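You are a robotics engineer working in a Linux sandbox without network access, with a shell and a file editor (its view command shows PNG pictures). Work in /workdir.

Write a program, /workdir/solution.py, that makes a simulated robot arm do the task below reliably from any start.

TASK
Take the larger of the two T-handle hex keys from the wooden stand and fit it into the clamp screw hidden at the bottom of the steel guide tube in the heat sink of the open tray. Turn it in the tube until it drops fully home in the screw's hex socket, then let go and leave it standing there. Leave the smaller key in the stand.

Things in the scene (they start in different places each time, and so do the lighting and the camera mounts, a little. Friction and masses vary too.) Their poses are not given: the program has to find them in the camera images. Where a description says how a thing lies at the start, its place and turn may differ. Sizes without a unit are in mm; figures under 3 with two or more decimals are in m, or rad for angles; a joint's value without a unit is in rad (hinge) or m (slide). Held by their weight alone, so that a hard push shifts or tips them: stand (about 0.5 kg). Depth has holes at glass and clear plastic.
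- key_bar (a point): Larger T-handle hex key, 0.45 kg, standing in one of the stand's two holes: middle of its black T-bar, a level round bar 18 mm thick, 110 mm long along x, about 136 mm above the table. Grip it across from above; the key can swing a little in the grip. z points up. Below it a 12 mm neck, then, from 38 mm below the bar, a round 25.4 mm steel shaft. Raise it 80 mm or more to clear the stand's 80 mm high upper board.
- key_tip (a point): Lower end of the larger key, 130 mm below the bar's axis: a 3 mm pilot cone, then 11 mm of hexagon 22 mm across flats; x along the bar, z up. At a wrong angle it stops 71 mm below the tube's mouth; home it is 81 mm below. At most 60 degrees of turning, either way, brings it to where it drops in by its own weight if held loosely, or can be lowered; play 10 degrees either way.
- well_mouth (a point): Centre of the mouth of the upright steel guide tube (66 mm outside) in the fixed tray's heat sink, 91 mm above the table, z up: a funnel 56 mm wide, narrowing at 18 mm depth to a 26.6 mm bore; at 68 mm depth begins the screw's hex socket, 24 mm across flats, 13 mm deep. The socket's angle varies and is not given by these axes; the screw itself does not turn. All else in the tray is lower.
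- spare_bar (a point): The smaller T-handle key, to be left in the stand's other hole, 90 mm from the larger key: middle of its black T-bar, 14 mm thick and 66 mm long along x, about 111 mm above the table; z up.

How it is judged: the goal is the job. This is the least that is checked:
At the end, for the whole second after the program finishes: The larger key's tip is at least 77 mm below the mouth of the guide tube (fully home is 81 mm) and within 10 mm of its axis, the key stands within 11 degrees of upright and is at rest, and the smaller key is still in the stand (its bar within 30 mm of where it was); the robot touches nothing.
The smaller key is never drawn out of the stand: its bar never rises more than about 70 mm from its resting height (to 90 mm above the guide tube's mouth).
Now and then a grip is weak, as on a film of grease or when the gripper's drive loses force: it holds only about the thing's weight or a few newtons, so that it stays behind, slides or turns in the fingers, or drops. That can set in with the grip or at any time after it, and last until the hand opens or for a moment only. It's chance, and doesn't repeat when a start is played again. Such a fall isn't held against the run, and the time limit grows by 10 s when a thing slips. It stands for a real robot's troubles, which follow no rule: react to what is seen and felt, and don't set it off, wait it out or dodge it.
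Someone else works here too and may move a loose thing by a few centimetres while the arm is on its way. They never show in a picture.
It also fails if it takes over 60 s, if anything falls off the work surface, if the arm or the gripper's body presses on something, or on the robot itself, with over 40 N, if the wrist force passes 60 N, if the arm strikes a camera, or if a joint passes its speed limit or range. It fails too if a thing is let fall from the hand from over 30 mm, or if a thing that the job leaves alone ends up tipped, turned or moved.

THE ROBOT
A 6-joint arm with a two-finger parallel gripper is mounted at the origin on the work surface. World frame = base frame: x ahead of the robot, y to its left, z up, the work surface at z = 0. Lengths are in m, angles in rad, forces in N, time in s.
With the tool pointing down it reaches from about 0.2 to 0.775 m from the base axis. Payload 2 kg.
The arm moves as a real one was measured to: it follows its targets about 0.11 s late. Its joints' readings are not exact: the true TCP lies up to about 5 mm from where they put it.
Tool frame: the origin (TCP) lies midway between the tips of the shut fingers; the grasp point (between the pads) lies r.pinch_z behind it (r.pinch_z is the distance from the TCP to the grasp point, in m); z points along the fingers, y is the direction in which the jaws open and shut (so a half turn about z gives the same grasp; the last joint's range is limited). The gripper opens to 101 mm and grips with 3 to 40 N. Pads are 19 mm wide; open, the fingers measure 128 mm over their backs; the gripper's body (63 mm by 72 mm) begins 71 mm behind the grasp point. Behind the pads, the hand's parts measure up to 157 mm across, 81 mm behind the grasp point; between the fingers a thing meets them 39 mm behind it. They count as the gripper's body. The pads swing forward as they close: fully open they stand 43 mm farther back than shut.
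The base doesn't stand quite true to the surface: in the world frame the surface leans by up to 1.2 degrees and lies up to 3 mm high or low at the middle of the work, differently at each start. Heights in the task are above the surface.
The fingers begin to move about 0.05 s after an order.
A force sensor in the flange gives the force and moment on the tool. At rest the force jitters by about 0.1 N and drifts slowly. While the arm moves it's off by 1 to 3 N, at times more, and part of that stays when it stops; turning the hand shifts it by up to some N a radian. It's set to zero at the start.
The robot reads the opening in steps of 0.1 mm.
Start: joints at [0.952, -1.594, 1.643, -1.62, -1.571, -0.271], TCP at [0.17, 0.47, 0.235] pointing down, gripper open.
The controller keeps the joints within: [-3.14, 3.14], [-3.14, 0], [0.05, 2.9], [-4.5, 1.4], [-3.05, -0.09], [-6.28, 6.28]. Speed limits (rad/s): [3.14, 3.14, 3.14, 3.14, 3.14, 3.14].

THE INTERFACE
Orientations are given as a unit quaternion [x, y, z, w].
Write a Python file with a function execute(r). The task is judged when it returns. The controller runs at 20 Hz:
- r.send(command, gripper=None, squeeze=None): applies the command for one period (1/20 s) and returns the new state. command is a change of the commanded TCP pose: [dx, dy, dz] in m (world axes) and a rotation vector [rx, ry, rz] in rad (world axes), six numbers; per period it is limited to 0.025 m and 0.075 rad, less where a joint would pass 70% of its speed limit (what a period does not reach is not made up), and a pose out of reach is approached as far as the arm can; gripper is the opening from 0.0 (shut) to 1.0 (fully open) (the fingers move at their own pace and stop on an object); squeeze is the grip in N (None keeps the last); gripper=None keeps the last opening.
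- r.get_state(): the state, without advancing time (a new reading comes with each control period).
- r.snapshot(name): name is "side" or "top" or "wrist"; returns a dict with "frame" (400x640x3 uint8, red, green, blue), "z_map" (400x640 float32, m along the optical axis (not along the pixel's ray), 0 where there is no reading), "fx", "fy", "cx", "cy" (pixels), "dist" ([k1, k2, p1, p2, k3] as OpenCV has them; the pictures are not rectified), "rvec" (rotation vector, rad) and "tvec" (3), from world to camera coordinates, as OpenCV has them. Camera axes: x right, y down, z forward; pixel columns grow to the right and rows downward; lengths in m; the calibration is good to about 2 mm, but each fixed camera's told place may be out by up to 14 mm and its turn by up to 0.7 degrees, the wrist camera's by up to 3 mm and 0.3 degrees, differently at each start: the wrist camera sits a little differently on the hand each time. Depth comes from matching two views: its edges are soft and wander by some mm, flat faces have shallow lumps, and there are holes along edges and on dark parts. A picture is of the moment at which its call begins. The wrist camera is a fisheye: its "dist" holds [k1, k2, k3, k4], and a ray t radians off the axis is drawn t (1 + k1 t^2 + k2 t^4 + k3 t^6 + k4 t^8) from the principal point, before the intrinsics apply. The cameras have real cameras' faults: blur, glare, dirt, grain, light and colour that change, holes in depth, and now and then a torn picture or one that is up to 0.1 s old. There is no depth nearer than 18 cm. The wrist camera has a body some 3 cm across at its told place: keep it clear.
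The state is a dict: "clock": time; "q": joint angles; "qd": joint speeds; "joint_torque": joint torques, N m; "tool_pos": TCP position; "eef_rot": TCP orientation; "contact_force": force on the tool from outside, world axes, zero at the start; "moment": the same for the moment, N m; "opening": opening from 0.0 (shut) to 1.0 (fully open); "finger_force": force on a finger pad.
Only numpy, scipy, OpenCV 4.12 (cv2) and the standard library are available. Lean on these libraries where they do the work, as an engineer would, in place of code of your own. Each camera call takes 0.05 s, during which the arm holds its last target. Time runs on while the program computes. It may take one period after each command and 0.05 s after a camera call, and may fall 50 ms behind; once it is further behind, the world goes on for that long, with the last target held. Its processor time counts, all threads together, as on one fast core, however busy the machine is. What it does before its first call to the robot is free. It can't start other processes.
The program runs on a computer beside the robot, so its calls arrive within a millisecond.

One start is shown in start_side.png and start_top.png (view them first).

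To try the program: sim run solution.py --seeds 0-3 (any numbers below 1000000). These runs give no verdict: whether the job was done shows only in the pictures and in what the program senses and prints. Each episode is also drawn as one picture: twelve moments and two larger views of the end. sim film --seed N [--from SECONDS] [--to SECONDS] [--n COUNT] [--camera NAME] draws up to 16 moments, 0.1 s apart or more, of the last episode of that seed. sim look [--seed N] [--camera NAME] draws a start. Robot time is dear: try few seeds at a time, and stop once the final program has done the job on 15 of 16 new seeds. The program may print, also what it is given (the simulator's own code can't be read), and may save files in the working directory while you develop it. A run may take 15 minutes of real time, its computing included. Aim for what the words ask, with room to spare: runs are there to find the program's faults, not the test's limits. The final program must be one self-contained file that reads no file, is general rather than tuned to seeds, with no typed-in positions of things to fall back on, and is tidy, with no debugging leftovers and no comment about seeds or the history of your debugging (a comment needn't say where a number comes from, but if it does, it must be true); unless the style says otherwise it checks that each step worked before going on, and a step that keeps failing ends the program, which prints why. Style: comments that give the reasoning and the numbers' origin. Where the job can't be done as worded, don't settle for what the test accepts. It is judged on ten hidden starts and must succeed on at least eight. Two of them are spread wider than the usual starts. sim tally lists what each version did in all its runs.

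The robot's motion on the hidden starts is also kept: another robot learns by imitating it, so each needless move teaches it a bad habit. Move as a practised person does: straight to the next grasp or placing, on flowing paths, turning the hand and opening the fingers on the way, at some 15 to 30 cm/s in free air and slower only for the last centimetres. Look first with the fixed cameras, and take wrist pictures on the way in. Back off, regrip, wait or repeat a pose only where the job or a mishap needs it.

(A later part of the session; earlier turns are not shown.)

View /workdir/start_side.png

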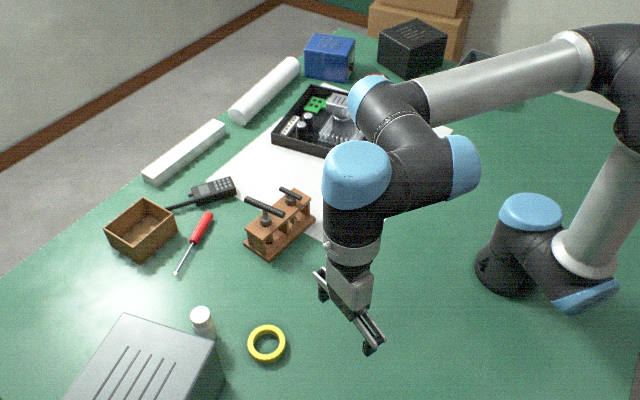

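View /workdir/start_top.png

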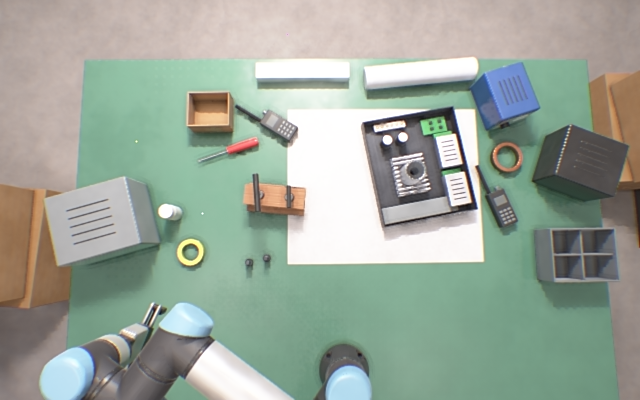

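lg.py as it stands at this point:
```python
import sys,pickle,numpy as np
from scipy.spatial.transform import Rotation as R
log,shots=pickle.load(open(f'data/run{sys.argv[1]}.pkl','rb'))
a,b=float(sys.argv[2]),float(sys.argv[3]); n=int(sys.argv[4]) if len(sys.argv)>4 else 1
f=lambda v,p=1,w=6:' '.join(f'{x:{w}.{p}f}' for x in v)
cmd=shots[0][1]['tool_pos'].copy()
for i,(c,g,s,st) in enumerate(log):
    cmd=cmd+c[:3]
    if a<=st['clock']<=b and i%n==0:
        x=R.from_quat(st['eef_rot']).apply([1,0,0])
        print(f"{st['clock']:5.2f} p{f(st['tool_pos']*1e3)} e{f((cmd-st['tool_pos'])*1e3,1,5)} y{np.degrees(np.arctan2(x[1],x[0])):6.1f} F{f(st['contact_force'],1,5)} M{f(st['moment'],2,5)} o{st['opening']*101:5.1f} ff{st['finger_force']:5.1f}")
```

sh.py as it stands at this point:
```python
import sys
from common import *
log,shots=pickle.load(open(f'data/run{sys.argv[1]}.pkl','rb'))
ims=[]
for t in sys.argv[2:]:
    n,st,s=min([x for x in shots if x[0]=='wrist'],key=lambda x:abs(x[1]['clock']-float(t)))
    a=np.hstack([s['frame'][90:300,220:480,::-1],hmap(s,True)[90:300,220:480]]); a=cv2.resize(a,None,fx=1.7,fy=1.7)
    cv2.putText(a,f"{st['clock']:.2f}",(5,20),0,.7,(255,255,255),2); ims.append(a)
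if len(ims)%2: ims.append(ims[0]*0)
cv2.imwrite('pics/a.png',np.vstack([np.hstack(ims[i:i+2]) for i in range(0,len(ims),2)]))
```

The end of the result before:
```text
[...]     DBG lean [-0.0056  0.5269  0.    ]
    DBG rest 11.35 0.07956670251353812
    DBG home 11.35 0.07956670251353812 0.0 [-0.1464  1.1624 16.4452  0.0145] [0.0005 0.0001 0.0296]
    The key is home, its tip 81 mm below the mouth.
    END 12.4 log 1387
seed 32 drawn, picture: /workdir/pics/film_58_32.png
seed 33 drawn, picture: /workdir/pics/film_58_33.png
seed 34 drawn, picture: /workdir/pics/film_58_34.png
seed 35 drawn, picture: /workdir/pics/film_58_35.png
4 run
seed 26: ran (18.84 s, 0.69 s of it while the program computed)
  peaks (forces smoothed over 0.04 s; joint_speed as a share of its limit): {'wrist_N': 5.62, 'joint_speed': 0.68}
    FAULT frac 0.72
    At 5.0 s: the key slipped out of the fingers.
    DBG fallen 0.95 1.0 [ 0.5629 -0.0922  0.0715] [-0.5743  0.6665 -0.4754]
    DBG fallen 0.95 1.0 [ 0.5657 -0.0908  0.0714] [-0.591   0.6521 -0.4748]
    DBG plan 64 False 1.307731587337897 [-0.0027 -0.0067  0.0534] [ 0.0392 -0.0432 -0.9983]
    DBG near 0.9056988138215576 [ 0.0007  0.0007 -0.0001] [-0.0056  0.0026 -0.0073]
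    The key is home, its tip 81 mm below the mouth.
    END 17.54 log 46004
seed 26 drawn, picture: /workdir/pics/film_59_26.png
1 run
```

```bash
cd /workdir; python3 - <<'E'
import pickle,glob,numpy as np,itertools
for f in glob.glob('data/run*'):
    log,_=pickle.load(open(f,'rb'))
    print(f,[(k,round(next(g)[3]['clock'],2)) for k,g in itertools.groupby([l for l in log if l[3]['finger_force']>5],key=lambda l:round(l[3]['opening']*101,1))][:14])
E
python3 lg.py 73634 2.9 12.7 3 | cut -c1-125
```

```bash
cd /workdir; sed -n '/^class Arm/,$p' solution.py
```

```text
data/run1387.pkl [(16.5, 2.5), (16.4, 5.85)]
data/run73634.pkl [(16.2, 2.7)]
data/run56595.pkl [(16.4, 4.5), (16.2, 6.35), (16.4, 6.4), (16.2, 6.5)]
data/run28927.pkl [(16.4, 2.8)]
data/run70324.pkl [(16.4, 2.6)]
data/run46004.pkl [(16.2, 2.8), (24.9, 10.04), (23.8, 10.09), (23.1, 10.14)]
data/run19435.pkl [(16.5, 3.3), (16.4, 3.45)]
 2.90 p 529.9  314.4  119.6 e  0.5   0.2  11.7 y   9.1 F -1.8   1.0  -6.7 M-0.01  0.04  0.02 o 16.2 ff 35.1
 3.05 p 530.1  314.4  140.9 e  0.4   0.1  20.3 y   9.1 F -3.5   2.2  -4.7 M-0.00 -0.01  0.02 o 16.2 ff 35.1
 3.20 p 530.4  314.6  170.8 e -0.0  -0.0  20.5 y   9.1 F -3.0   1.3  -0.5 M 0.01  0.01 -0.00 o 21.2 ff  0.0
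 3.35 p 530.6  314.5  201.1 e -0.5  -2.4  19.7 y   9.1 F -2.3   3.3  -0.5 M 0.08 -0.01  0.02 o 10.8 ff  0.0
 3.50 p 529.9  308.5  228.8 e -0.8  -4.8  14.6 y   9.1 F -2.2   0.1   0.5 M-0.04 -0.00  0.03 o 15.9 ff  0.0
 3.65 p 529.3  303.5  247.8 e -0.3  -0.8   7.3 y   9.1 F -3.3   2.1  -0.0 M-0.04  0.00  0.02 o 35.0 ff  0.0
 3.80 p 529.2  302.7  256.2 e -0.2  -0.1   1.5 y   9.1 F -2.8   1.3   1.2 M-0.01  0.00  0.01 o 54.0 ff  0.0
 4.05 p 529.0  302.8  257.6 e  0.1   2.0  -2.9 y   9.1 F -3.2   1.4   0.2 M-0.05  0.01  0.02 o 55.6 ff  0.0
 4.20 p 529.6  307.9  249.6 e  0.1   5.6 -14.1 y   8.5 F -2.8   1.3   1.7 M-0.02 -0.01  0.02 o 55.6 ff  0.0
 4.45 p 529.6  313.7  220.4 e  0.3   0.3 -12.0 y   8.4 F -3.0   0.6  -0.4 M-0.00  0.03  0.01 o 55.6 ff  0.0
 4.65 p 529.8  313.9  196.3 e  0.8   0.1 -11.9 y   8.2 F -3.0   1.9  -0.2 M-0.01  0.04  0.02 o 55.6 ff  0.0
 4.85 p 530.4  313.9  172.3 e  0.2   0.4 -11.9 y   9.0 F -1.6   0.1  -0.4 M-0.01  0.03  0.02 o 55.6 ff  0.0
 5.05 p 530.5  314.2  148.3 e  1.2   0.1 -11.9 y   8.1 F -2.1   0.9  -0.6 M-0.01  0.07  0.01 o 55.6 ff  0.0
 5.20 p 531.6  314.3  131.1 e  0.1   0.0  -9.4 y   8.1 F -2.2   0.9   0.2 M-0.01 -0.03 -0.01 o 55.6 ff  0.0
 5.35 p 531.6  314.3  119.6 e  0.1   0.0  -2.9 y   8.1 F -3.3   1.7  -1.1 M-0.00 -0.02  0.02 o 50.5 ff  0.0
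 5.50 p 531.6  314.3  116.6 e  0.1   0.0  -0.2 y   8.1 F -2.9   1.7   0.4 M-0.00 -0.04  0.02 o 31.4 ff  0.0
 5.65 p 531.9  314.4  116.7 e -0.2  -0.1  -0.3 y   8.1 F -2.9   1.6   3.4 M-0.03  0.05  0.02 o 16.2 ff 35.9
 5.80 p 531.5  314.2  117.2 e  0.2   0.1   6.6 y   8.1 F -2.4   1.0  -4.6 M 0.03 -0.08  0.01 o 16.2 ff 35.1
 5.95 p 531.2  314.1  132.0 e  0.5   0.2  19.4 y   8.1 F -2.2   2.0  -5.9 M-0.01 -0.02  0.02 o 16.2 ff 35.1
 6.10 p 531.6  314.3  160.7 e  0.1   0.0  20.6 y   8.1 F -1.2   0.6  -4.2 M 0.01 -0.00  0.00 o 16.2 ff 35.2
 6.25 p 531.6  314.3  190.7 e  0.1   0.0  20.6 y   8.1 F -2.3   0.4  -5.0 M-0.00 -0.02  0.01 o 16.2 ff 35.2
 6.40 p 531.2  310.6  219.8 e -1.3 -10.6  17.6 y   8.1 F -1.9   3.2  -3.9 M 0.32 -0.04  0.03 o 16.2 ff 35.2
 6.55 p 528.8  289.6  242.5 e -2.8 -22.4   9.2 y   8.1 F -3.0   2.7  -2.7 M 0.25 -0.04  0.04 o 16.2 ff 35.2
 6.70 p 524.6  253.9  250.9 e -3.5 -26.6   0.2 y   8.1 F -3.4   3.0  -2.5 M 0.05 -0.06  0.03 o 16.2 ff 35.2
 6.85 p 519.5  213.9  250.7 e -3.4 -26.9   0.3 y   8.1 F -2.9   3.3  -3.8 M-0.00 -0.03  0.04 o 16.2 ff 35.2
 7.00 p 514.6  173.8  250.6 e -3.4 -26.9   0.3 y   8.1 F -2.2   1.5  -4.6 M 0.01 -0.02  0.02 o 16.2 ff 35.2
 7.15 p 509.8  133.6  250.6 e -3.4 -26.9   0.3 y   8.1 F -2.0   2.2  -6.0 M 0.02  0.00  0.02 o 16.2 ff 35.2
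 7.35 p 503.3   81.4  250.6 e -3.6 -28.3   0.3 y   8.1 F -2.8   4.5  -3.2 M 0.61 -0.14  0.04 o 16.2 ff 35.3
 7.55 p 496.8   28.2  246.5 e -3.6 -26.7  -5.6 y   8.1 F -2.6   2.6  -4.4 M 0.55 -0.10  0.01 o 16.2 ff 35.5
 7.75 p 490.7  -17.2  235.0 e -2.3 -17.0  -5.4 y   8.1 F -0.9   2.4  -3.6 M 0.20 -0.09  0.04 o 16.2 ff 35.6
 7.90 p 487.6  -38.8  227.3 e -1.0  -8.5  -3.2 y   8.1 F -2.4   1.1  -4.2 M-0.18 -0.04  0.01 o 16.2 ff 35.5
 8.05 p 486.3  -48.5  219.9 e -0.2  -2.1  -6.0 y   8.1 F -2.7   1.2  -3.9 M-0.12 -0.04  0.01 o 16.2 ff 35.5
 8.20 p 485.9  -50.5  209.7 e  0.2  -0.2  -6.1 y   8.1 F -2.5   2.3  -3.6 M-0.01 -0.07  0.03 o 16.2 ff 35.5
 8.35 p 485.8  -50.6  201.0 e  0.2  -0.1  -4.3 y   8.1 F -3.1   0.9  -3.3 M 0.00 -0.04 -0.00 o 16.2 ff 35.6
 8.50 p 485.9  -50.6  194.2 e  0.2  -0.1  -4.2 y   8.1 F -2.7   2.1  -3.8 M 0.01 -0.02  0.02 o 16.2 ff 35.6
 8.65 p 485.8  -50.6  187.4 e  0.2  -0.1  -4.2 y   8.1 F -1.9   0.8  -4.3 M 0.02 -0.03  0.02 o 16.2 ff 35.6
 8.80 p 485.8  -50.6  180.7 e  0.2  -0.1  -4.2 y   8.1 F -2.6   1.0  -3.0 M 0.04 -0.14  0.01 o 16.2 ff 35.7
 8.95 p 485.9  -50.6  173.9 e  0.2  -0.1  -4.6 y   8.1 F -2.3   2.2  -3.7 M 0.06 -0.22  0.02 o 16.2 ff 35.6
 9.10 p 486.0  -50.6  166.2 e  0.1  -0.1  -5.5 y   8.1 F -1.8   2.3  -3.9 M 0.09 -0.25  0.02 o 16.2 ff 35.6
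 9.25 p 486.0  -50.5  157.7 e  0.2  -0.1  -5.1 y   8.1 F -1.1   1.8  -3.1 M 0.10 -0.31  0.01 o 16.2 ff 35.6
 9.40 p 486.1  -50.5  150.0 e  0.2  -0.1  -4.3 y   8.1 F -1.4   1.3  -3.7 M 0.13 -0.35  0.01 o 16.2 ff 35.6
 9.55 p 486.2  -50.5  143.4 e  0.2  -0.1  -3.5 y   8.1 F -1.0   1.3  -4.4 M 0.15 -0.33  0.03 o 16.2 ff 35.6
 9.70 p 486.3  -50.4  138.2 e  0.2  -0.1  -2.5 y   8.1 F -2.0   1.8  -3.1 M 0.12 -0.37  0.02 o 16.2 ff 35.6
 9.85 p 486.4  -50.3  134.4 e  0.2  -0.1  -1.6 y   8.1 F -1.3   1.4  -3.5 M 0.11 -0.36  0.02 o 16.2 ff 35.6
10.00 p 486.6  -50.3  131.8 e  0.2  -0.1  -1.2 y   8.1 F -1.6   2.6  -3.4 M 0.08 -0.32  0.04 o 16.2 ff 35.6
10.15 p 487.1  -50.4  130.1 e -0.3   0.1  -1.0 y   8.1 F -1.5   2.5   6.2 M 0.15 -0.24  0.03 o 16.2 ff 36.9
10.30 p 487.3  -50.5  129.9 e -0.4   0.1  -0.3 y   8.4 F -1.8   2.0   6.3 M 0.14 -0.19  0.00 o 16.2 ff 36.8
10.45 p 487.3  -50.4  130.1 e -0.3   0.1  -0.2 y  11.7 F -1.4   0.6   4.1 M 0.27 -0.15 -0.00 o 16.2 ff 36.6
10.60 p 487.2  -50.3  130.2 e -0.2   0.0  -0.3 y  15.9 F -1.4   1.5   1.8 M 0.27 -0.14  0.02 o 16.2 ff 36.4
10.75 p 487.1  -50.2  130.0 e -0.1   0.0  -0.3 y  20.2 F -0.7   0.7   2.3 M 0.25 -0.17  0.01 o 16.2 ff 36.3
10.90 p 486.8  -50.0  129.3 e  0.2  -0.1  -0.6 y  24.5 F -1.2   0.3  -3.6 M 0.16 -0.21  0.01 o 16.2 ff 35.6
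11.05 p 486.9  -49.9  127.7 e  0.2  -0.1  -1.2 y  28.8 F -0.2   2.1  -3.4 M 0.30 -0.22  0.03 o 16.2 ff 35.6
11.20 p 486.9  -49.8  125.5 e  0.3  -0.1  -1.2 y  32.0 F -1.1   0.3  -3.2 M 0.31 -0.21 -0.01 o 16.2 ff 35.6
11.35 p 487.0  -49.7  123.2 e  0.3  -0.1  -1.2 y  32.4 F -1.8   0.8  -3.2 M 0.25 -0.21  0.01 o 16.2 ff 35.6
11.50 p 487.0  -49.6  121.0 e  0.2  -0.1  -1.2 y  32.4 F -1.1   1.3  -3.7 M 0.20 -0.17  0.02 o 16.2 ff 35.6
11.65 p 488.1  -49.8  120.5 e -0.9   0.3  -0.6 y  32.4 F -2.6   2.5  15.7 M 0.70  0.31  0.02 o 16.2 ff 38.1
11.80 p 487.2  -49.5  120.0 e -0.0   0.0  -0.0 y  32.4 F -1.6  -0.3   0.2 M 0.02 -0.00 -0.00 o 27.7 ff  0.0
11.95 p 487.1  -49.4  120.0 e  0.1  -0.0   2.4 y  32.4 F -1.9  -0.1  -0.8 M 0.02  0.02 -0.00 o 46.7 ff  0.0
12.10 p 486.9  -49.4  128.7 e  0.3  -0.1  14.2 y  32.4 F -3.0   0.5  -0.6 M 0.02 -0.01  0.03 o 55.6 ff  0.0
12.25 p 487.3  -49.5  149.6 e -0.1   0.0  12.8 y  32.4 F -2.7  -0.1   0.8 M 0.02 -0.01  0.01 o 55.6 ff  0.0
12.40 p 487.3  -49.5  167.0 e -0.2   0.1   8.6 y  32.4 F -1.9   0.9   1.2 M 0.02 -0.00  0.02 o 55.6 ff  0.0
12.55 p 487.3  -49.5  178.3 e -0.1   0.0   4.6 y  32.4 F -2.0   0.1  -0.5 M 0.01  0.02  0.03 o 55.6 ff  0.0
```

```text
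class Arm:
    """Keeps the commanded pose and velocity, so that one move flows into the next."""

    def __init__(self, r):
        self.r = r
        self.state = r.get_state()
        self.pos, self.rot = self.tcp, self.tcp_rot
        self.vel, self.spin = np.zeros(3), np.zeros(3)
        self.owed = 0.0

    @property
    def tcp(self):
        return np.array(self.state["tool_pos"], float)

    @property
    def tcp_rot(self):
        return Rotation.from_quat(self.state["eef_rot"])

    @property
    def yaw(self):
        """Heading of the tool's x axis, from the jaws' axis, which stays level."""
        jaws = self.rot.apply([0, 1, 0])
        return np.arctan2(jaws[0], -jaws[1])

    @property
    def gap(self):
        return self.state["opening"] * STROKE

    @property
    def load(self):
        """Sideways force (x, y), upward force and twist on a key hanging below the TCP.

        The sensor's sideways force shifts by some 8 N per radian of turning. The
        moment hardly does, so that force is taken from the moment and its lever.
        """
        push = self.state["contact_force"][2]
        hand = self.rot.apply(FLANGE * UP)
        m = self.state["moment"] - np.cross(hand, push * UP)
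        lever = 0.08 - hand[2]  # The tube bears on the key about 80 mm below the TCP.
        return np.array([-m[1] / lever, m[0] / lever, push, m[2]])

    def off(self, rot):
        return (rot * self.rot.inv()).magnitude()

    def drive(self, vel=(0, 0, 0), spin=(0, 0, 0), look=False, **grip):
        """One period at this velocity; with `look`, returns a wrist picture too.

        The target stands still for the period a picture takes. Half of that travel
        is sent before it and half after, and the arm's lag smooths over the rest.
        """
        self.vel, self.spin = np.array(vel, float), np.array(spin, float)
        span = DT * (1 + self.owed + 0.5 * look)
        self.owed = 0.5 * look
        shift, turn = clip_norm(self.vel * span, 0.025), clip_norm(self.spin * span, 0.075)
        self.pos = self.pos + shift
        self.rot = Rotation.from_rotvec(turn) * self.rot
        self.state = self.r.send(np.r_[shift, turn], **grip)
        return Picture(self.r, "wrist") if look else None

    def steer(self, goal, rot, speed=0.27, climb=0.2, **options):
        """One period towards a pose, with height and level travel paced separately."""
        error = goal - self.pos
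        vel = clip_norm(np.r_[brake(error[:2], speed, 0.55), brake(error[2:], climb, 0.55)], max(speed, climb))
        spin = brake((rot * self.rot.inv()).as_rotvec(), 1.0, 3.0)
        return self.drive(self.vel + clip_norm(vel - self.vel, ACCEL * DT),
                          self.spin + clip_norm(spin - self.spin, 5.0 * DT), **options)

    def travel(self, goal, rot, floor, watch=lambda: None, **grip):
        """Go to a pose, crossing and turning no lower than `floor`."""
        idle = 0
        for _ in ticks(8):
            left = apart(goal, self.pos) + 0.1 * self.off(rot)
            if left > 0.03 and self.pos[2] < floor - 0.03:
                self.steer(np.r_[self.pos[:2], max(goal[2], floor)], self.rot, **grip)
            else:
                self.steer(np.r_[goal[:2], max(goal[2], floor) if left > 0.03 else goal[2]], rot, **grip)
            watch()
            if left + np.linalg.norm(goal - self.tcp) < 0.003 and self.off(self.tcp_rot) < 0.01:
                return
            # What the controller cuts off at a joint's speed limit is not made up.
            idle = idle + 1 if left + abs(goal[2] - self.pos[2]) < 0.001 else 0
            if idle > 16:
                self.pos, self.rot, idle = self.tcp, self.tcp_rot, 0
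        raise Mishap("the arm did not arrive")

    def slide(self, goal, speed, within=0.001, **grip):
        """Move in a straight line; stop and return False on meeting something."""
        before = np.array(self.state["contact_force"])
        while np.linalg.norm(goal - self.pos) > within:
            way = goal - self.pos
            if (before - self.state["contact_force"]) @ unit(way) > 6 + 40 * speed:  # Noisier when fast.
                self.halt()
                return False
            self.drive(self.vel + clip_norm(brake(way, speed, 0.3) - self.vel, ACCEL * DT), **grip)
        return True

    def halt(self):
        """Draw the target back to where the arm is, so that it stops pressing."""
        self.drive((self.tcp - self.pos) / DT)
        self.vel = np.zeros(3)


# ---------------------------------------------------------------- the job

class Job:
    def __init__(self, r):
        self.r, self.arm = r, Arm(r)
        self.place = "unseen"            # Of the key; later "stand", "hand", "tube", "fallen" or "lost".
        self.table = None                # The surface's plane.
        self.mouth = None                # Centre of the tube's mouth,
        self.mouth_sighted = False       # and whether the wrist camera has seen it from near by.
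        self.bar = self.yaw = None       # The standing key's bar, as last seen.
        self.scene = None                # What the top camera saw at the start, less the key and the arm.
        self.top_bar = None              # Where that view puts the bar,
        self.top_doubt = 0.03            # and how wrong it may still be.
        self.empty = None                # The load read just before the fingers closed.
        self.held_gap = None             # The opening once they had.
        # Needed only after a mishap:
        self.whereabouts = None          # Where the key was last seen or held.
        self.hole = None                 # Where it passed through the stand's board.
        self.lean = Rotation.identity()  # Its lean, if it fell back askew.
        self.fallen = None               # Its pose if it fell over, and the points around it.
        self.shaft_grip = None           # How it is then held; None if by the bar.
        self.direct = False              # Whether that grip can stand it in the tube.

    def survey(self):
        """Find the key and the tube with the top camera."""
        for _ in range(4):
            points = Picture(self.r, "top").cloud()
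            table = fit_table(points[::23])
            points = points[height(points, table) > 0.008]
            bar, mouth = find_bar(points, table), find_mouth(points, table)
            if bar is not None and mouth is not None:
                break
        else:
            raise Mishap("the top camera does not show both the key and the tube")
        # The wrist camera is the better calibrated, so heights go by its table.
        self.table = fit_table(Picture(self.r, "wrist").cloud(stride=6))
        self.bar, self.mouth = bar[0], mouth
        self.bar[2] = level(self.bar, self.table) + BAR_HEIGHT
        self.mouth[2] = level(mouth, self.table) + MOUTH_HEIGHT
        points[:, 2] += level(points, self.table - table)
        h = height(points, self.table)
        on_key = (apart(points, self.bar) < 0.06) & (h > BOARD_HEIGHT)
        points[on_key, 2] -= h[on_key] - BOARD_HEIGHT
        on_arm = (h > 0.22) | (apart(points, np.zeros(3)) < 0.15)
        self.scene, self.top_bar = points[~on_arm], self.bar.copy()
        # Of the two grips half a turn apart, take the one that is a short turn
        # away and keeps the camera on the far side of the hand from the base.
        self.yaw = nearest(bar[1], self.arm.yaw / 2)
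        self.place, self.whereabouts = "stand", self.bar

    def correct_top_view(self):
        """Take the top camera's error out of the tube's place, using the bar that both cameras see.

        That error is up to about 30 mm. Nearer views refine it by a few mm; a larger
        jump means that the stand was moved, which says nothing about the camera.
        """
        if apart(self.bar, self.top_bar) < self.top_doubt:
            error = (self.bar - self.top_bar)[:2]
            self.mouth[:2] += error
            self.scene[:, :2] += error
        self.top_bar, self.top_doubt = self.bar, min(self.top_doubt, 0.008)

    def grip_bar(self):
        """Swoop onto the upright key's bar, watching it in case it is moved, and grip it."""
        arm = self.arm
        last, sure, due, blind, pushes = None, False, 3, 0, []
        for tick in ticks(8):
            rot = self.lean * down(self.yaw)
            grip = self.bar + rot.apply(GRIP_DEPTH * UP)
            left = apart(grip, arm.pos) + 0.05 * arm.off(rot)
            # The fingertips stay above the bar until a near view confirms it. Less
            # than 45 mm above the grip, the fingers hide its far end from the camera.
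            rise = max(np.interp(left, [0.005, 0.015, 0.15], [0, 0.055, 0.11]), 0 if sure else 0.05)
            above = arm.tcp[2] - grip[2]
            picture = arm.steer(grip + rise * UP, rot, climb=0.12,
                                look=tick >= due and above > 0.045, gripper=OPEN)
            if picture:
                seen = find_bar(picture.cloud(self.bar, 0.14), self.table)
                print("DBG bar", round(arm.state["clock"], 2), arm.tcp, seen)
                due, blind = tick + 2, 0 if seen else blind + 1
                # One stale or torn picture looks like a move, so a sighting counts
                # only if it agrees with the estimate or with the sighting before.
                if seen and last is not None and min(apart(seen[0], last), apart(seen[0], self.bar)) < 0.005:
                    self.bar, self.yaw = seen[0], nearest(seen[1], self.yaw)
                    self.correct_top_view()
                    sure = apart(self.bar, arm.pos) < 0.03
                    due = tick + (5 if left > 0.1 else 3)
                elif seen:
                    sure = False
                last = seen[0] if seen else last
                if blind > 10 and left < 0.03:
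                    raise Mishap("the bar is no longer in sight")
            pushes.append(arm.load[2])
            if above < 0.05 and pushes[-1] - np.median(pushes[-12:]) > 10:
                arm.halt()
                raise Mishap("the fingers met something on the way down")
            if np.linalg.norm(grip - arm.pos) < 0.003:
                self.shaft_grip, self.top_doubt = None, 0.0
                return self.close_on(grip, 2 * BAR_RADIUS)
        raise Mishap("no two pictures agree on where the bar is")

    def close_on(self, goal, width, pace=np.inf):
        """Shut the fingers, no faster than `pace`, while the arm settles on `goal`.

        They must stop at this width. The hand gives way if they push on something,
        as they may when they swing forward.
        """
        arm = self.arm
        loads, force, order = [arm.load], np.array(arm.state["contact_force"]), arm.gap
        for _ in ticks(2):
            before, order = arm.gap, max(order - pace * DT, 0)
            if before > width + 0.01:
                loads.append(arm.load)
            push = arm.state["contact_force"] - force
            goal = goal + clip_norm(0.0001 * (push - clip_norm(push, 8)), 0.002)
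            arm.steer(goal, arm.rot, gripper=order / STROKE, squeeze=SQUEEZE)
            if arm.gap < width - 0.006 or (order == 0 and arm.gap < width + 0.006 and before - arm.gap < 0.0004):
                break
        if abs(arm.gap + 0.002 - width) > 0.004:  # A firm grip reads 2 mm under size.
            raise Mishap("the fingers did not shut on the key")
        self.empty, self.held_gap = np.median(loads, axis=0), arm.gap

    @property
    def slack(self):
        """How much lower the key may hang than where it was gripped.

        The opening narrows by some 0.3 mm when the bar slides a few mm down the pads.
        It does not tell how far, so then allow for all the way to the fingertips.
        """
        return GRIP_DEPTH if self.arm.gap < self.held_gap - 0.00025 else 0.0

    def check_grip(self):
        if self.arm.gap < self.held_gap - 0.005:
            self.place, self.whereabouts = "lost", self.arm.tcp
            raise Mishap("the key slipped out of the fingers")

    def draw_out(self):
        """Lift the key along its axis until its tip is clear of the stand's board."""
        arm = self.arm
        start, way = arm.pos.copy(), -arm.rot.apply(UP)
        self.hole = self.bar - (BAR_HEIGHT - BOARD_HEIGHT + 0.005) * way
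        while arm.pos[2] < start[2] + BOARD_HEIGHT + 0.008 + self.slack:
            arm.drive(arm.vel + clip_norm(0.2 * way - arm.vel, ACCEL * DT))
            self.check_grip()
            if arm.load[2] - self.empty[2] < -20:
                arm.halt()
                arm.slide(start, 0.05)
                raise Mishap("the key is caught in the stand")
        self.place = "hand"

    def carry(self):
        """Bring the tip over the mouth, sighting it on the way. Returns the hanging load."""
        arm = self.arm
        # The hand hides what is behind it, so it turns if the camera faces away
        # from the way ahead by over 115 degrees.
        heading = np.arctan2(*(self.mouth - arm.pos)[1::-1])
        rot = down(heading + np.clip(nearest(arm.yaw - heading, 0, 2 * np.pi), -2.0, 2.0))
        # The tip travels 140 mm up, 22 mm above the smaller key.
        cruise = level(arm.pos, self.table) + 0.14 + TIP_BELOW_TCP
        views, loads, due = [], [], 0
        for tick in ticks(8):
            left, entry = apart(self.mouth, arm.pos), self.mouth[2] + TIP_BELOW_TCP
            z = np.interp(left, [0.002, 0.006, 0.12], [entry + 0.01, entry + 0.022, cruise]) + self.slack
            # Nearer than 35 mm, the bar in the hand hides the tube.
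            picture = arm.steer(np.r_[self.mouth[:2], z], rot, look=tick >= due and 0.035 < left < 0.17)
            self.check_grip()
            loads.append(arm.load)
            if picture:
                seen = find_mouth(picture.cloud(self.mouth, 0.08), self.table)
                print("DBG mouth", round(arm.state["clock"], 2), arm.tcp, self.mouth, seen)
                due = tick + (1 if seen is None else 3)
                if seen is not None:
                    # A median of three rejects a stale picture; the top view's
                    # estimate stands in until there are three.
                    views = (views or [np.r_[self.mouth[:2], seen[2]]])[-2:] + [seen]
                    self.mouth, self.mouth_sighted = np.median(views, axis=0), True
            if left < 0.001:
                return np.median(loads[-20:], axis=0)
        raise Mishap("the key did not arrive over the tube")

    def feel_down(self, load, depth, press, turn=0.0):
        """One period of lowering from `depth`: give way sideways, and stop when the tip bears `press`.

        The arm yields only about 1 mm to 10 N and is 0.11 s late, hence the low gains.
        """
        if np.linalg.norm(load[:3]) > 40:
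            self.arm.halt()
            raise Mishap("the key jams")
        # Slower from the rim to past the funnel's throat, and slowest onto the screw.
        speed = np.interp(depth + self.slack, [-0.012, -0.002, 0.025, 0.035, 0.048, 0.06, STOP_DEPTH - 0.003],
< truncated lines 293-320 >
... deeper than the hand's height says, so
        there are three signs of home: the depth, the 10 mm drop, or the socket's
        flats resisting the turn.
        """
        arm = self.arm
        rest, turned, pressed = None, 0.0, 0
        for _ in ticks(8):
            depth = self.mouth[2] + TIP_BELOW_TCP - arm.tcp[2]
            aimed = self.mouth[2] + TIP_BELOW_TCP - arm.pos[2]
            load = arm.load - hanging
            pressed = pressed + 1 if load[2] > 4 else 0
            if rest is None and pressed >= 3:
                rest, self.place = depth, "tube"
                print("DBG rest", round(arm.state["clock"], 2), rest)
            dropped = 0.0 if rest is None else depth - rest
            deep = depth > DEEP_ENOUGH or dropped > 0.008
            # Turning on top of the screw takes under 0.1 N m.
            if (deep and pressed >= 3) or (turned > 0 and abs(load[3]) > 0.35) or depth > HOME_DEPTH + 0.005:
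                print("DBG home", round(arm.state["clock"], 2), depth, turned, load, arm.pos - self.mouth)
                return
            if turned > np.radians(80):
                raise Mishap("the key did not drop in over a sixth of a turn")
            # At 0.5 rad/s the 20 degrees of play last 0.7 s, time enough to sink in.
            sinking = dropped > 0.002 and pressed < 3
            turn = 0.0 if rest is None or deep or sinking else 0.5
            turn = np.clip(turn, arm.spin[2] - 0.25, arm.spin[2] + 0.25)
            turned += turn * DT
            # 7 N is the key's own weight and a little more, against the sensor's drift.
            self.feel_down(load, aimed, press=7, turn=turn)
        raise Mishap("the key did not get home")

    def let_go(self):
        """Open, and draw back along the fingers until the camera has depth on the key."""
        arm = self.arm
        self.place, self.whereabouts = "lost", arm.tcp  # Until it is seen again.
        for _ in ticks(1):
            arm.drive(arm.vel - clip_norm(arm.vel, ACCEL * DT), gripper=OPEN)
            if arm.gap > 0.036 and not arm.vel.any():
                break
        arm.slide(arm.pos - arm.rot.apply(0.065 * UP), 0.2)

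    @property
    def depth(self):
        """Depth of the tip in the tube, going by the last sight of the bar."""
        return self.mouth[2] + KEY_LENGTH - self.bar[2]

    def see_in_tube(self, points):
        """Note bar and mouth if these points show the key in the tube.

        Both come from one picture, so the camera's errors cancel out of the depth.
        """
        seen = find_bar(points, self.table)
        rim = find_rim(points, self.table, seen[0]) if seen and apart(seen[0], self.mouth) < 0.02 else None
        if rim is not None:
            self.bar, self.mouth = seen[0], rim
            print("DBG confirm", self.depth)
        return rim is not None

    def confirm(self):
        """Check by eye that the released key is home; a bad picture gets another try."""
        for _ in range(4):
            points = self.arm.drive(look=True).cloud(self.mouth + 0.03 * UP, 0.1)
            if self.see_in_tube(points) and self.depth > DEEP_ENOUGH:
                return
        raise Mishap("the released key is not seen to be home")

    # ------------------------------------------------------------ after a mishap

    def new_points(self, points):
        """The points that stand above what was there at the start."""
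        before = Relief(self.scene, self.table)
        # The top camera blurs thin things, such as the tray's walls, to about half their height.
        before.grid += cv2.morphologyEx(before.grid, cv2.MORPH_TOPHAT, np.ones((6, 6)))
        before.grid = cv2.dilate(before.grid, np.ones((3, 3)))  # The two views differ by some mm.
        h = height(points, self.table)
        return points[(h > before.at(points) + 0.008) & (h < 0.19)]

    def spot_key(self, centre):
        """Note where the key is, once two wrist pictures show it at rest in one place."""
        last, mouths, misses = None, [], 0
        for _ in range(8):
            picture = self.arm.drive(look=True)
            points = picture.cloud(centre, 0.35)
            points = points[apart(points, centre) < 0.35]
            seen = find_bar(points, self.table)
            if self.see_in_tube(points):
                place = "tube"
            elif seen and apart(seen[0], self.bar) < 0.06:
                place = "stand"
            else:
                place, seen = "fallen", find_fallen_key(points, self.new_points(points), self.table)
                # The key may have fallen before the tube was sighted from near by.
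                mouth = find_mouth(picture.cloud(self.mouth, 0.08), self.table)
                if mouth is not None and not self.mouth_sighted:
                    mouths.append(mouth)
                    self.mouth = np.median(mouths, axis=0)
            if not seen:
                misses += 1
                if misses == 2:
                    break
                continue
            ends = np.array([seen[0], seen[0] + (seen[1].apply(UP) if place == "fallen" else -UP) * KEY_LENGTH])
            if last is not None and np.abs(ends - last).max() < 0.004:
                self.place, self.whereabouts = place, ends.mean(0)
                if place == "fallen":
                    self.fallen = *seen, points
                else:
                    self.bar, self.yaw = seen[0], nearest(seen[1], self.arm.yaw)
                    fell_back = place == "stand" and self.hole is not None
                    self.lean = find_lean(points, *seen, self.hole) if fell_back else Rotation.identity()
                return True
            last = ends
        return False

    def recover(self):
        """Get back to a known state: the key held clear of the tube, or seen at rest."""
        arm = self.arm
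        if self.place == "hand":
            # Out and aside, from where the tube can be sighted again.
            z = self.mouth[2] + TIP_BELOW_TCP + 0.04
            aside = self.mouth + 0.12 * unit(np.cross(UP, self.mouth))
            return arm.travel(np.r_[aside[:2], z], arm.rot, z, self.check_grip)
        if arm.pos[2] < 0.165 and (self.place != "lost" or self.shaft_grip):
            self.let_go()  # The key may still be between the fingers.
        centre = np.r_[self.whereabouts[:2], level(self.whereabouts, self.table) + 0.05]
        # Look from where the hand comes to a stop, then from higher up with the
        # camera over the spot, then from either side of it.
        stop = arm.pos + arm.vel * np.linalg.norm(arm.vel)
        rot = down(arm.yaw)
        views = [np.r_[stop[:2], max(stop[2], 0.18)]]
        views += [centre + rot.apply([x, y, -0.2]) for x, y in ((-0.1, 0), (-0.16, 0.1), (-0.16, -0.1))]
        for view in views:
            if reachable(view, rot, self.scene):
                arm.travel(view, rot, 0.18, gripper=OPEN)
                if self.spot_key(centre):
                    return
        raise Mishap("the key is nowhere to be seen")

    def plan_pickup(self):
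        """Choose a clear grip on a fallen key's shaft: (TCP, tool rotation) in the key's frame.

        Best is to lean the hand over the bar and hold the shaft's top: once the key is
        upright the hand leans about as far the other way, and the rest of the shaft is
        free to enter the tube. Failing that, any grip serves to shift the key to a
        better place. Returns the grip and whether it is of the first kind.
        """
        bar, key, points = self.fallen
        around = Relief(np.r_[points[key_distance(points, bar, key) > 0.008], self.scene], self.table)
        outline, along = hand_outline(), key.apply(UP)
        level_jaws = unit(np.cross(UP, along))
        holds = [(SHAFT_START + 0.012, lean, True) for lean in (45, 55, 65)]
        holds += product(np.arange(0.05, 0.115, 0.012), (70, 90, 110), [False])
        options = []
        for (station, lean, direct), roll, flip in product(holds, (0, -0.25, 0.25), (1, -1)):
            jaws = Rotation.from_rotvec(roll * along).apply(level_jaws)
            z = Rotation.from_rotvec(np.radians(lean) * jaws).apply(along)
            rot = Rotation.from_matrix(np.c_[np.cross(flip * jaws, z), flip * jaws, z])
            # With the TCP 8 mm past the shaft's axis the pads' corners just clear the table.
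            tcp = bar + station * along + 0.008 * z
            swept = (rot.apply(outline) + tcp - np.linspace(0, 0.08, 9)[:, None, None] * z).reshape(-1, 3)
            overlap = np.max(around.at(swept) - height(swept, self.table))
            if overlap < 0.005:  # Within the depth's noise.
                # In radians of hand travel; a hold far from the key's balance, near 70 mm, counts against.
                cost = self.arm.off(rot) + 2 * abs(roll) + 200 * max(overlap, 0) + 20 * abs(station - 0.07)
                options.append((not direct, cost, tcp, rot))
        for indirect, _, tcp, rot in sorted(options, key=lambda o: o[:2]):
            grip, back = (key.inv().apply(tcp - bar), key.inv() * rot), tcp - rot.apply(0.08 * UP)
            if all(reachable(p, rot, self.scene) for p in (tcp, back, np.r_[back[:2], 0.2])):
                if indirect or self.plan_upright(grip, rot):
                    print("DBG plan", len(options), indirect, _, grip[0], rot.apply(UP))
                    return grip, not indirect
        raise Mishap("there is no clear grip on the fallen key")

    def plan_upright(self, grip, start):
        """The pose least turned from `start` that holds the key's tip over the mouth, or None."""
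        options = []
        for yaw in np.arange(24) * np.pi / 12:
            tcp = self.mouth + (KEY_LENGTH + 0.02) * UP + down(yaw).apply(grip[0])
            rot = down(yaw) * grip[1]
            options.append(((rot * start.inv()).magnitude(), tcp, rot))
        for _, tcp, rot in sorted(options, key=lambda o: o[0]):
            way = Slerp([0, 1], Rotation.concatenate([start, rot]))(np.linspace(0.25, 1, 4))
            if reachable(tcp - 0.08 * UP, rot, self.scene) and all(reachable(tcp, w, self.scene) for w in way):
                return tcp, rot
        return None

    def pick_up_fallen(self):
        """Grip a fallen key by its shaft."""
        arm = self.arm
        grip, self.direct = self.plan_pickup()
        bar, key, _ = self.fallen
        rot = key * grip[1]
        tcp = bar + key.apply(grip[0])
        arm.travel(tcp - rot.apply(0.08 * UP), rot, 0.2, gripper=0.4)
        # A nearer look corrects the place, if it shows enough of the key and roughly agrees.
        share, near_bar, near_key = fit_key(self.new_points(arm.drive(look=True).cloud(tcp, 0.12)), bar, key)
        print("DBG near", share, near_bar - bar, (near_key * key.inv()).as_rotvec())
        if share > 0.6 and np.linalg.norm(near_bar - bar) < 0.008 and (near_key * key.inv()).magnitude() < 0.12:
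            tcp = near_bar + near_key.apply(grip[0])
        if arm.slide(tcp - rot.apply(0.025 * UP), 0.08, within=0.002):
            arm.slide(tcp, 0.025)
        if np.linalg.norm(tcp - arm.pos) > 0.005:
            raise Mishap("something is in the way of the fallen key")
        self.close_on(arm.pos, 2 * SHAFT_RADIUS, pace=0.04)
        self.place, self.shaft_grip = "hand", grip

    def lay_in_the_open(self):
        """Lay a key held by its shaft on free table, side-on to the base, where it is easily righted."""
        arm = self.arm
        offset, hand = self.shaft_grip
        options = []
        for reach, bearing in product((0.4, 0.46, 0.52, 0.58), np.linspace(-0.8, 0.8, 17)):
            bearing += np.arctan2(self.mouth[1], self.mouth[0])
            out = np.array([np.cos(bearing), np.sin(bearing), 0])
            middle = reach * out + (level(reach * out, self.table) + SHAFT_RADIUS) * UP
            room = min(apart(self.scene[self.scene[:, 2] > middle[2]], middle).min(), 0.12)
            for x, z in product((out, -out), (np.cross(UP, out), np.cross(out, UP))):
                key = Rotation.from_matrix(np.c_[x, np.cross(z, x), z])
                tcp, rot = middle - KEY_LENGTH / 2 * z + key.apply(offset), key * hand
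                options.append((arm.off(rot) + 3 * apart(tcp, arm.pos) - 100 * room, tcp, rot))
        for _, tcp, rot in sorted(options, key=lambda o: o[0]):
            if reachable(tcp, rot, self.scene):
                arm.travel(tcp + 0.025 * UP, rot, 0.22, self.check_grip)
                arm.slide(tcp - 0.005 * UP, 0.02)
                return self.let_go()
        raise Mishap("there is nowhere to lay the key")

    def stand_in_tube(self):
        """Right a key held by its shaft and leave it in the tube, to be gripped by its bar."""
        arm = self.arm
        pose = self.plan_upright(self.shaft_grip, arm.rot)
        if pose is None:
            raise Mishap("the arm cannot hold the key upright over the tube")
        arm.travel(*pose, 0.22, self.check_grip)
        # At 60 mm the fingers are just above the rim, and the key has 11 to 21 mm
        # left to slide down the bore.
        self.enter(arm.load, KEY_LENGTH - self.shaft_grip[0][2], 0.06)
        self.let_go()
        arm.travel(self.mouth + 0.11 * UP, down(arm.yaw), self.mouth[2] + 0.12)
        if not self.spot_key(self.mouth) or self.place != "tube":
            raise Mishap("the key is not standing in the tube")

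    # ------------------------------------------------------------ the whole

    def run(self):
        """Do what is left of the job, from wherever the key is."""
        if self.place == "unseen":
            self.survey()
        else:
            self.recover()
        if self.place == "fallen":
            self.pick_up_fallen()
        elif self.place == "stand":
            self.grip_bar()
            self.draw_out()
        if self.place == "hand" and self.shaft_grip:
            if not self.direct:
                self.lay_in_the_open()
                raise Mishap("the key had to be laid down for a better grip")
            self.stand_in_tube()
        if self.place == "hand":
            # At 48 mm, even a key that has slid to the fingertips is short of the screw.
            hanging = self.enter(self.carry(), TIP_BELOW_TCP, 0.048)
        elif self.depth > DEEP_ENOUGH:
            return
        else:
            self.grip_bar()
            hanging = self.empty - [0, 0, KEY_WEIGHT, 0]
        self.seat(hanging)
        self.let_go()
        self.confirm()


def execute(r):
    job, mishaps = Job(r), Counter()
    while True:
        try:
            job.run()
        except Mishap as why:
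            print(f"At {job.arm.state['clock']:.1f} s: {why}.")
            mishaps[str(why)] += 1
            if mishaps[str(why)] == TRIES:
                print(f"Giving up, as that has happened {TRIES} times.")
                return
        else:
            print(f"The key is home, its tip {job.depth * 1000:.0f} mm below the mouth.")
            return
```

```bash
cd /workdir; cp solution.py v4_debug.py; python3 - <<'E'
s=open('solution.py').read()
i=s.index('        """Find the key and the tube with the top camera."""'); j=s.index("        on_key = ")
s=s[:i]+'''        """Find the key and the tube with the top camera; the others stand in if it cannot."""
        bar = mouth = None
        views = []
        for name in ("top", "top", "wrist", "side"):
            points = Picture(self.r, name).cloud()
            table = fit_table(points[::23])
            points = points[height(points, table) > 0.008]
            views.append((points, table))
            bar = bar or find_bar(points, table)
            mouth = find_mouth(points, table) if mouth is None else mouth
            if bar and mouth is not None:
                break
        else:
            raise Mishap("the cameras do not show both the key and the tube")
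        self.top_doubt = 0.03 if name == "top" else 0.0
        # The wrist camera is the better calibrated, so heights go by its table.
        self.table = fit_table(Picture(self.r, "wrist").cloud(stride=6))
        self.bar, self.mouth = bar[0], mouth
        self.bar[2] = level(self.bar, self.table) + BAR_HEIGHT
        self.mouth[2] = level(mouth, self.table) + MOUTH_HEIGHT
        points, table = views[0]
        points[:, 2] += level(points, self.table - table)
        h = height(points, self.table)
'''+s[j:]
s=s.replace("self.top_doubt = 0.03            # and how wrong it may still be.","self.top_doubt = None            # and how far it may still be corrected.")
s=''.join(l for l in s.splitlines(True) if '"DBG' not in l)
open('solution.py','w').write(s)
E
awk 'length>120' solution.py; wc -l solution.py; grep -n -i -e dbg -e seed solution.py; sim run solution.py --seeds 100-115 | grep -v -e printed
```

```text
959 solution.py
seed 100: ran (10.45 s)
  peaks (forces smoothed over 0.04 s; joint_speed as a share of its limit): {'wrist_N': 7.75, 'joint_speed': 0.24}
    The key is home, its tip 81 mm below the mouth.
seed 101: ran (10.45 s)
  peaks (forces smoothed over 0.04 s; joint_speed as a share of its limit): {'wrist_N': 7.04, 'joint_speed': 0.22}
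    The key is home, its tip 81 mm below the mouth.
seed 102: ran (10.3 s)
  peaks (forces smoothed over 0.04 s; joint_speed as a share of its limit): {'wrist_N': 9.72, 'joint_speed': 0.25}
    The key is home, its tip 81 mm below the mouth.
seed 103: ran (10.55 s)
  peaks (forces smoothed over 0.04 s; joint_speed as a share of its limit): {'wrist_N': 7.68, 'joint_speed': 0.23}
    The key is home, its tip 81 mm below the mouth.
seed 104: ran (10.7 s)
  peaks (forces smoothed over 0.04 s; joint_speed as a share of its limit): {'wrist_N': 8.48, 'joint_speed': 0.2}
    The key is home, its tip 81 mm below the mouth.
seed 105: ran (11.5 s)
  peaks (forces smoothed over 0.04 s; joint_speed as a share of its limit): {'wrist_N': 7.79, 'joint_speed': 0.21}
    The key is home, its tip 81 mm below the mouth.
seed 106: ran (11.6 s)
  peaks (forces smoothed over 0.04 s; joint_speed as a share of its limit): {'wrist_N': 5.7, 'joint_speed': 0.24}
    The key is home, its tip 81 mm below the mouth.
seed 107: ran (10.25 s)
  peaks (forces smoothed over 0.04 s; joint_speed as a share of its limit): {'wrist_N': 10.31, 'joint_speed': 0.23}
    The key is home, its tip 81 mm below the mouth.
seed 108: ran (11.1 s)
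  peaks (forces smoothed over 0.04 s; joint_speed as a share of its limit): {'wrist_N': 12.61, 'joint_speed': 0.23}
    The key is home, its tip 81 mm below the mouth.
seed 109: ran (12.35 s)
  peaks (forces smoothed over 0.04 s; joint_speed as a share of its limit): {'wrist_N': 11.85, 'joint_speed': 0.22}
    The key is home, its tip 81 mm below the mouth.
seed 110: ran (9.85 s)
  peaks (forces smoothed over 0.04 s; joint_speed as a share of its limit): {'wrist_N': 7.3, 'joint_speed': 0.25}
    The key is home, its tip 81 mm below the mouth.
seed 111: ran (11.45 s)
  peaks (forces smoothed over 0.04 s; joint_speed as a share of its limit): {'wrist_N': 11.88, 'joint_speed': 0.26}
    The key is home, its tip 81 mm below the mouth.
seed 112: ran (11.7 s)
  peaks (forces smoothed over 0.04 s; joint_speed as a share of its limit): {'wrist_N': 13.28, 'joint_speed': 0.24}
    The key is home, its tip 81 mm below the mouth.
seed 113: ran (11.3 s)
  peaks (forces smoothed over 0.04 s; joint_speed as a share of its limit): {'wrist_N': 9.57, 'joint_speed': 0.25}
    The key is home, its tip 81 mm below the mouth.
seed 114: ran (10.65 s)
  peaks (forces smoothed over 0.04 s; joint_speed as a share of its limit): {'wrist_N': 12.29, 'joint_speed': 0.21}
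    The key is home, its tip 81 mm below the mouth.
seed 115: ran (10.5 s)
  peaks (forces smoothed over 0.04 s; joint_speed as a share of its limit): {'wrist_N': 7.13, 'joint_speed': 0.24}
    The key is home, its tip 81 mm below the mouth.
seed 100 drawn, picture: /workdir/pics/film_75_100.png
seed 101 drawn, picture: /workdir/pics/film_75_101.png
seed 102 drawn, picture: /workdir/pics/film_75_102.png
seed 103 drawn, picture: /workdir/pics/film_75_103.png
seed 104 drawn, picture: /workdir/pics/film_75_104.png
seed 105 drawn, picture: /workdir/pics/film_75_105.png
seed 106 drawn, picture: /workdir/pics/film_75_106.png
seed 107 drawn, picture: /workdir/pics/film_75_107.png
seed 108 drawn, picture: /workdir/pics/film_75_108.png
seed 109 drawn, picture: /workdir/pics/film_75_109.png
seed 110 drawn, picture: /workdir/pics/film_75_110.png
seed 111 drawn, picture: /workdir/pics/film_75_111.png
seed 112 drawn, picture: /workdir/pics/film_75_112.png
seed 113 drawn, picture: /workdir/pics/film_75_113.png
seed 114 drawn, picture: /workdir/pics/film_75_114.png
seed 115 drawn, picture: /workdir/pics/film_75_115.png
16 run
```

```bash
cd /workdir; python3 - <<'E'
import cv2,numpy as np
t=[]
for s in range(100,116):
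    a=cv2.imread(f'pics/film_75_{s}.png')[770:960,740:1090]; a=cv2.resize(a,None,fx=1.25,fy=1.25); cv2.putText(a,str(s),(4,18),0,.6,(0,255,255),2); t.append(a)
cv2.imwrite('pics/a.png',np.vstack([np.hstack(t[i:i+4]) for i in range(0,16,4)]))
E
sim tally; rm -rf data __pycache__ dev*.py v[1-4]*.py ev*.py o[12].txt t0.py probe0.py common.py fk.py mv.py lg.py sh.py wrap.py fault.py spoof.py; ls
```

View /workdir/pics/a.png

View /workdir/pics/film_75_109.png

```text
versions 1-1: 8 runs
version 2, dev.py: 2 runs, on seeds 0-1; peak wrist force 9 N, highest fall 0 mm, largest shift of a thing to be left alone 0 mm
version 3, dev.py: 14 runs, on seeds 2-15; peak wrist force 13 N, highest fall 0 mm, largest shift of a thing to be left alone 0 mm
version 4, devf.py: 3 runs, on seeds 0-2; peak wrist force 10 N, highest fall 102 mm, largest shift of a thing to be left alone 0 mm
version 5, devf.py: 8 runs, on seeds 16-23; peak wrist force 50 N, highest fall 52 mm, largest shift of a thing to be left alone 0 mm
version 6, devf.py: 4 runs, on seeds 17,20-22; peak wrist force 67 N, highest fall 54 mm, largest shift of a thing to be left alone 0 mm
version 7, devf.py: 6 runs, on seeds 24-29; peak wrist force 63 N, highest fall 105 mm, largest shift of a thing to be left alone 59 mm
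version 8, devf.py: 3 runs, on seeds 20-22; peak wrist force 24 N, highest fall 54 mm, largest shift of a thing to be left alone 0 mm
version 9, devf.py: 4 runs, on seeds 26-29; peak wrist force 64 N, highest fall 103 mm, largest shift of a thing to be left alone 116 mm
version 10, devs.py: 2 runs, on seeds 30-31; peak wrist force 11 N, highest fall 0 mm, largest shift of a thing to be left alone 0 mm
version 11, devf.py: 4 runs, on seeds 32-35; peak wrist force 15 N, highest fall 48 mm, largest shift of a thing to be left alone 0 mm
version 12, devf.py: 1 runs, on seeds 26; peak wrist force 6 N, highest fall 103 mm, largest shift of a thing to be left alone 0 mm
version 13, solution.py as it stands: 16 runs, on seeds 100-115; peak wrist force 13 N, highest fall 0 mm, largest shift of a thing to be left alone 0 mm
pics
solution.py
start_side.png
start_top.png
```

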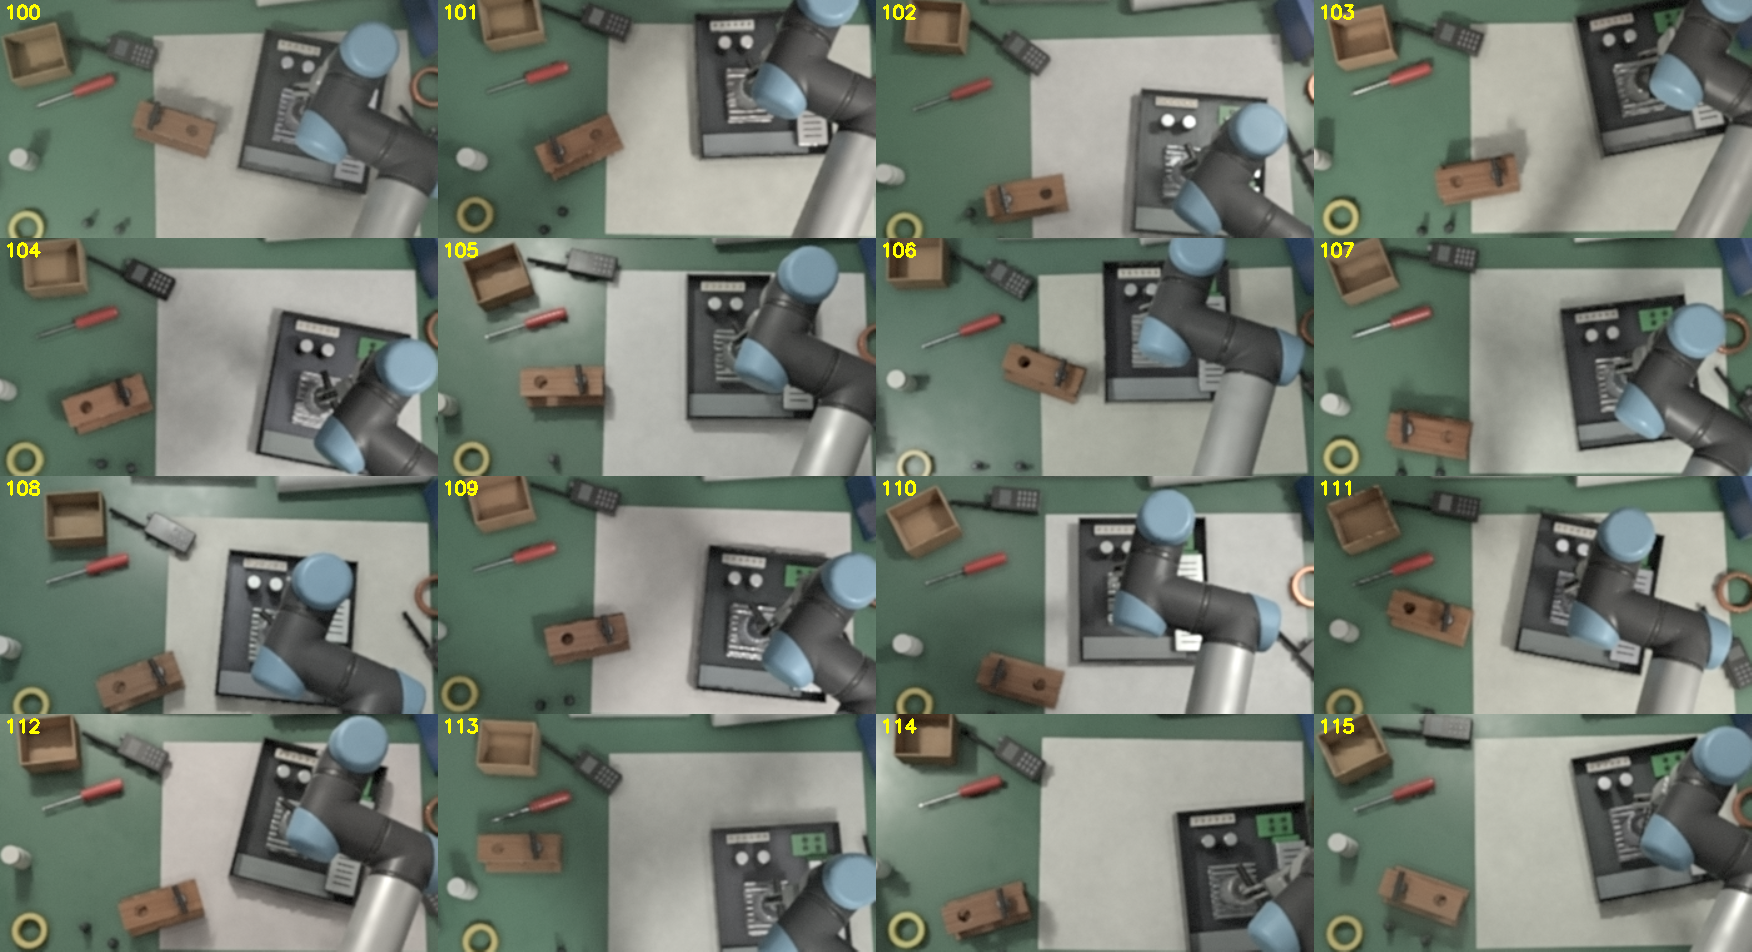

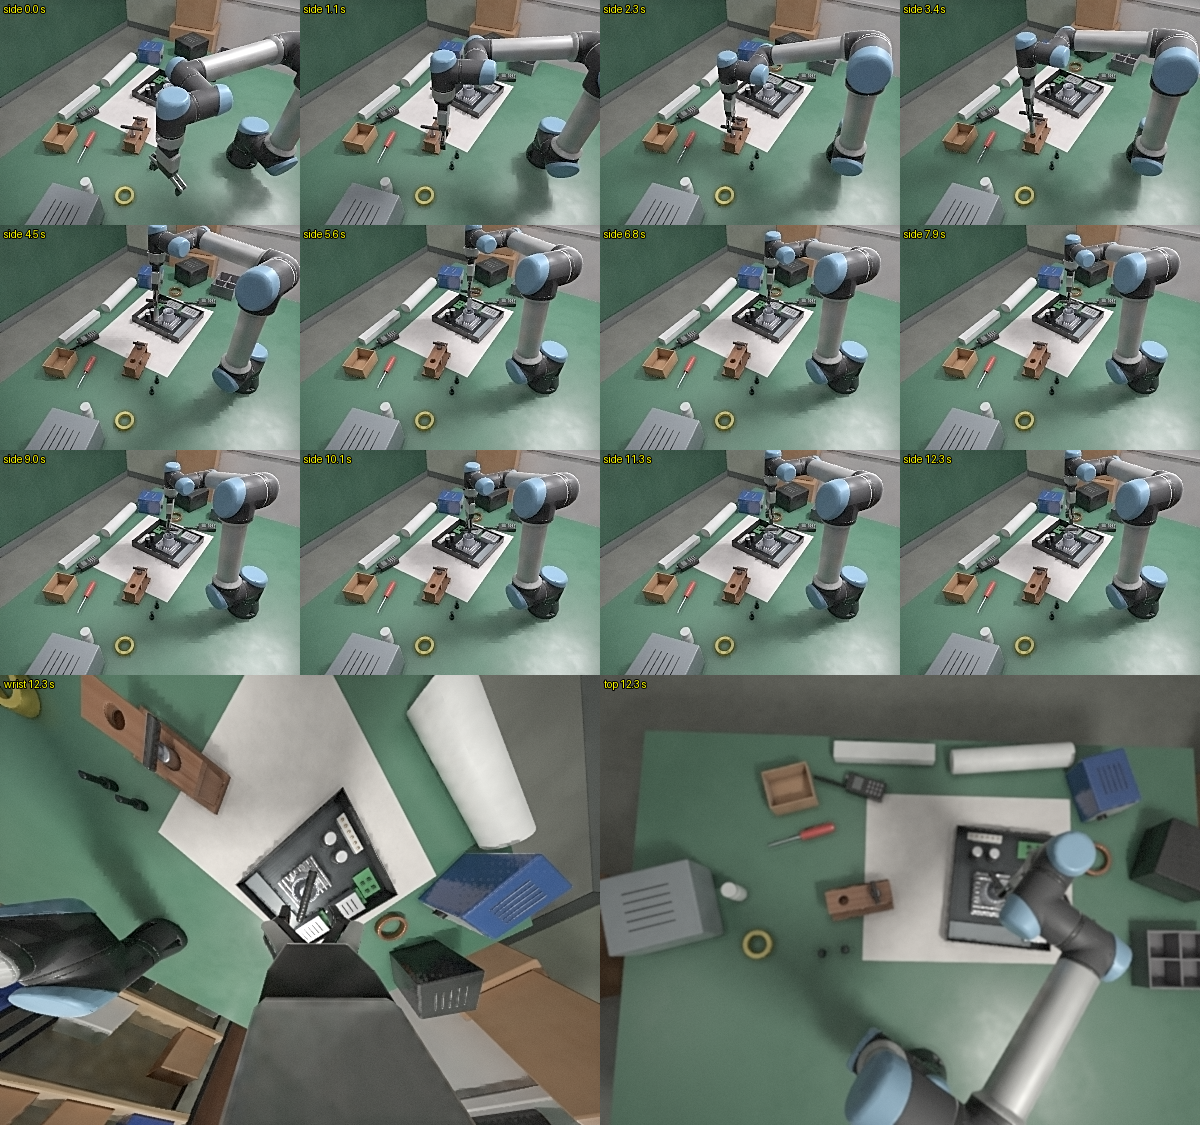

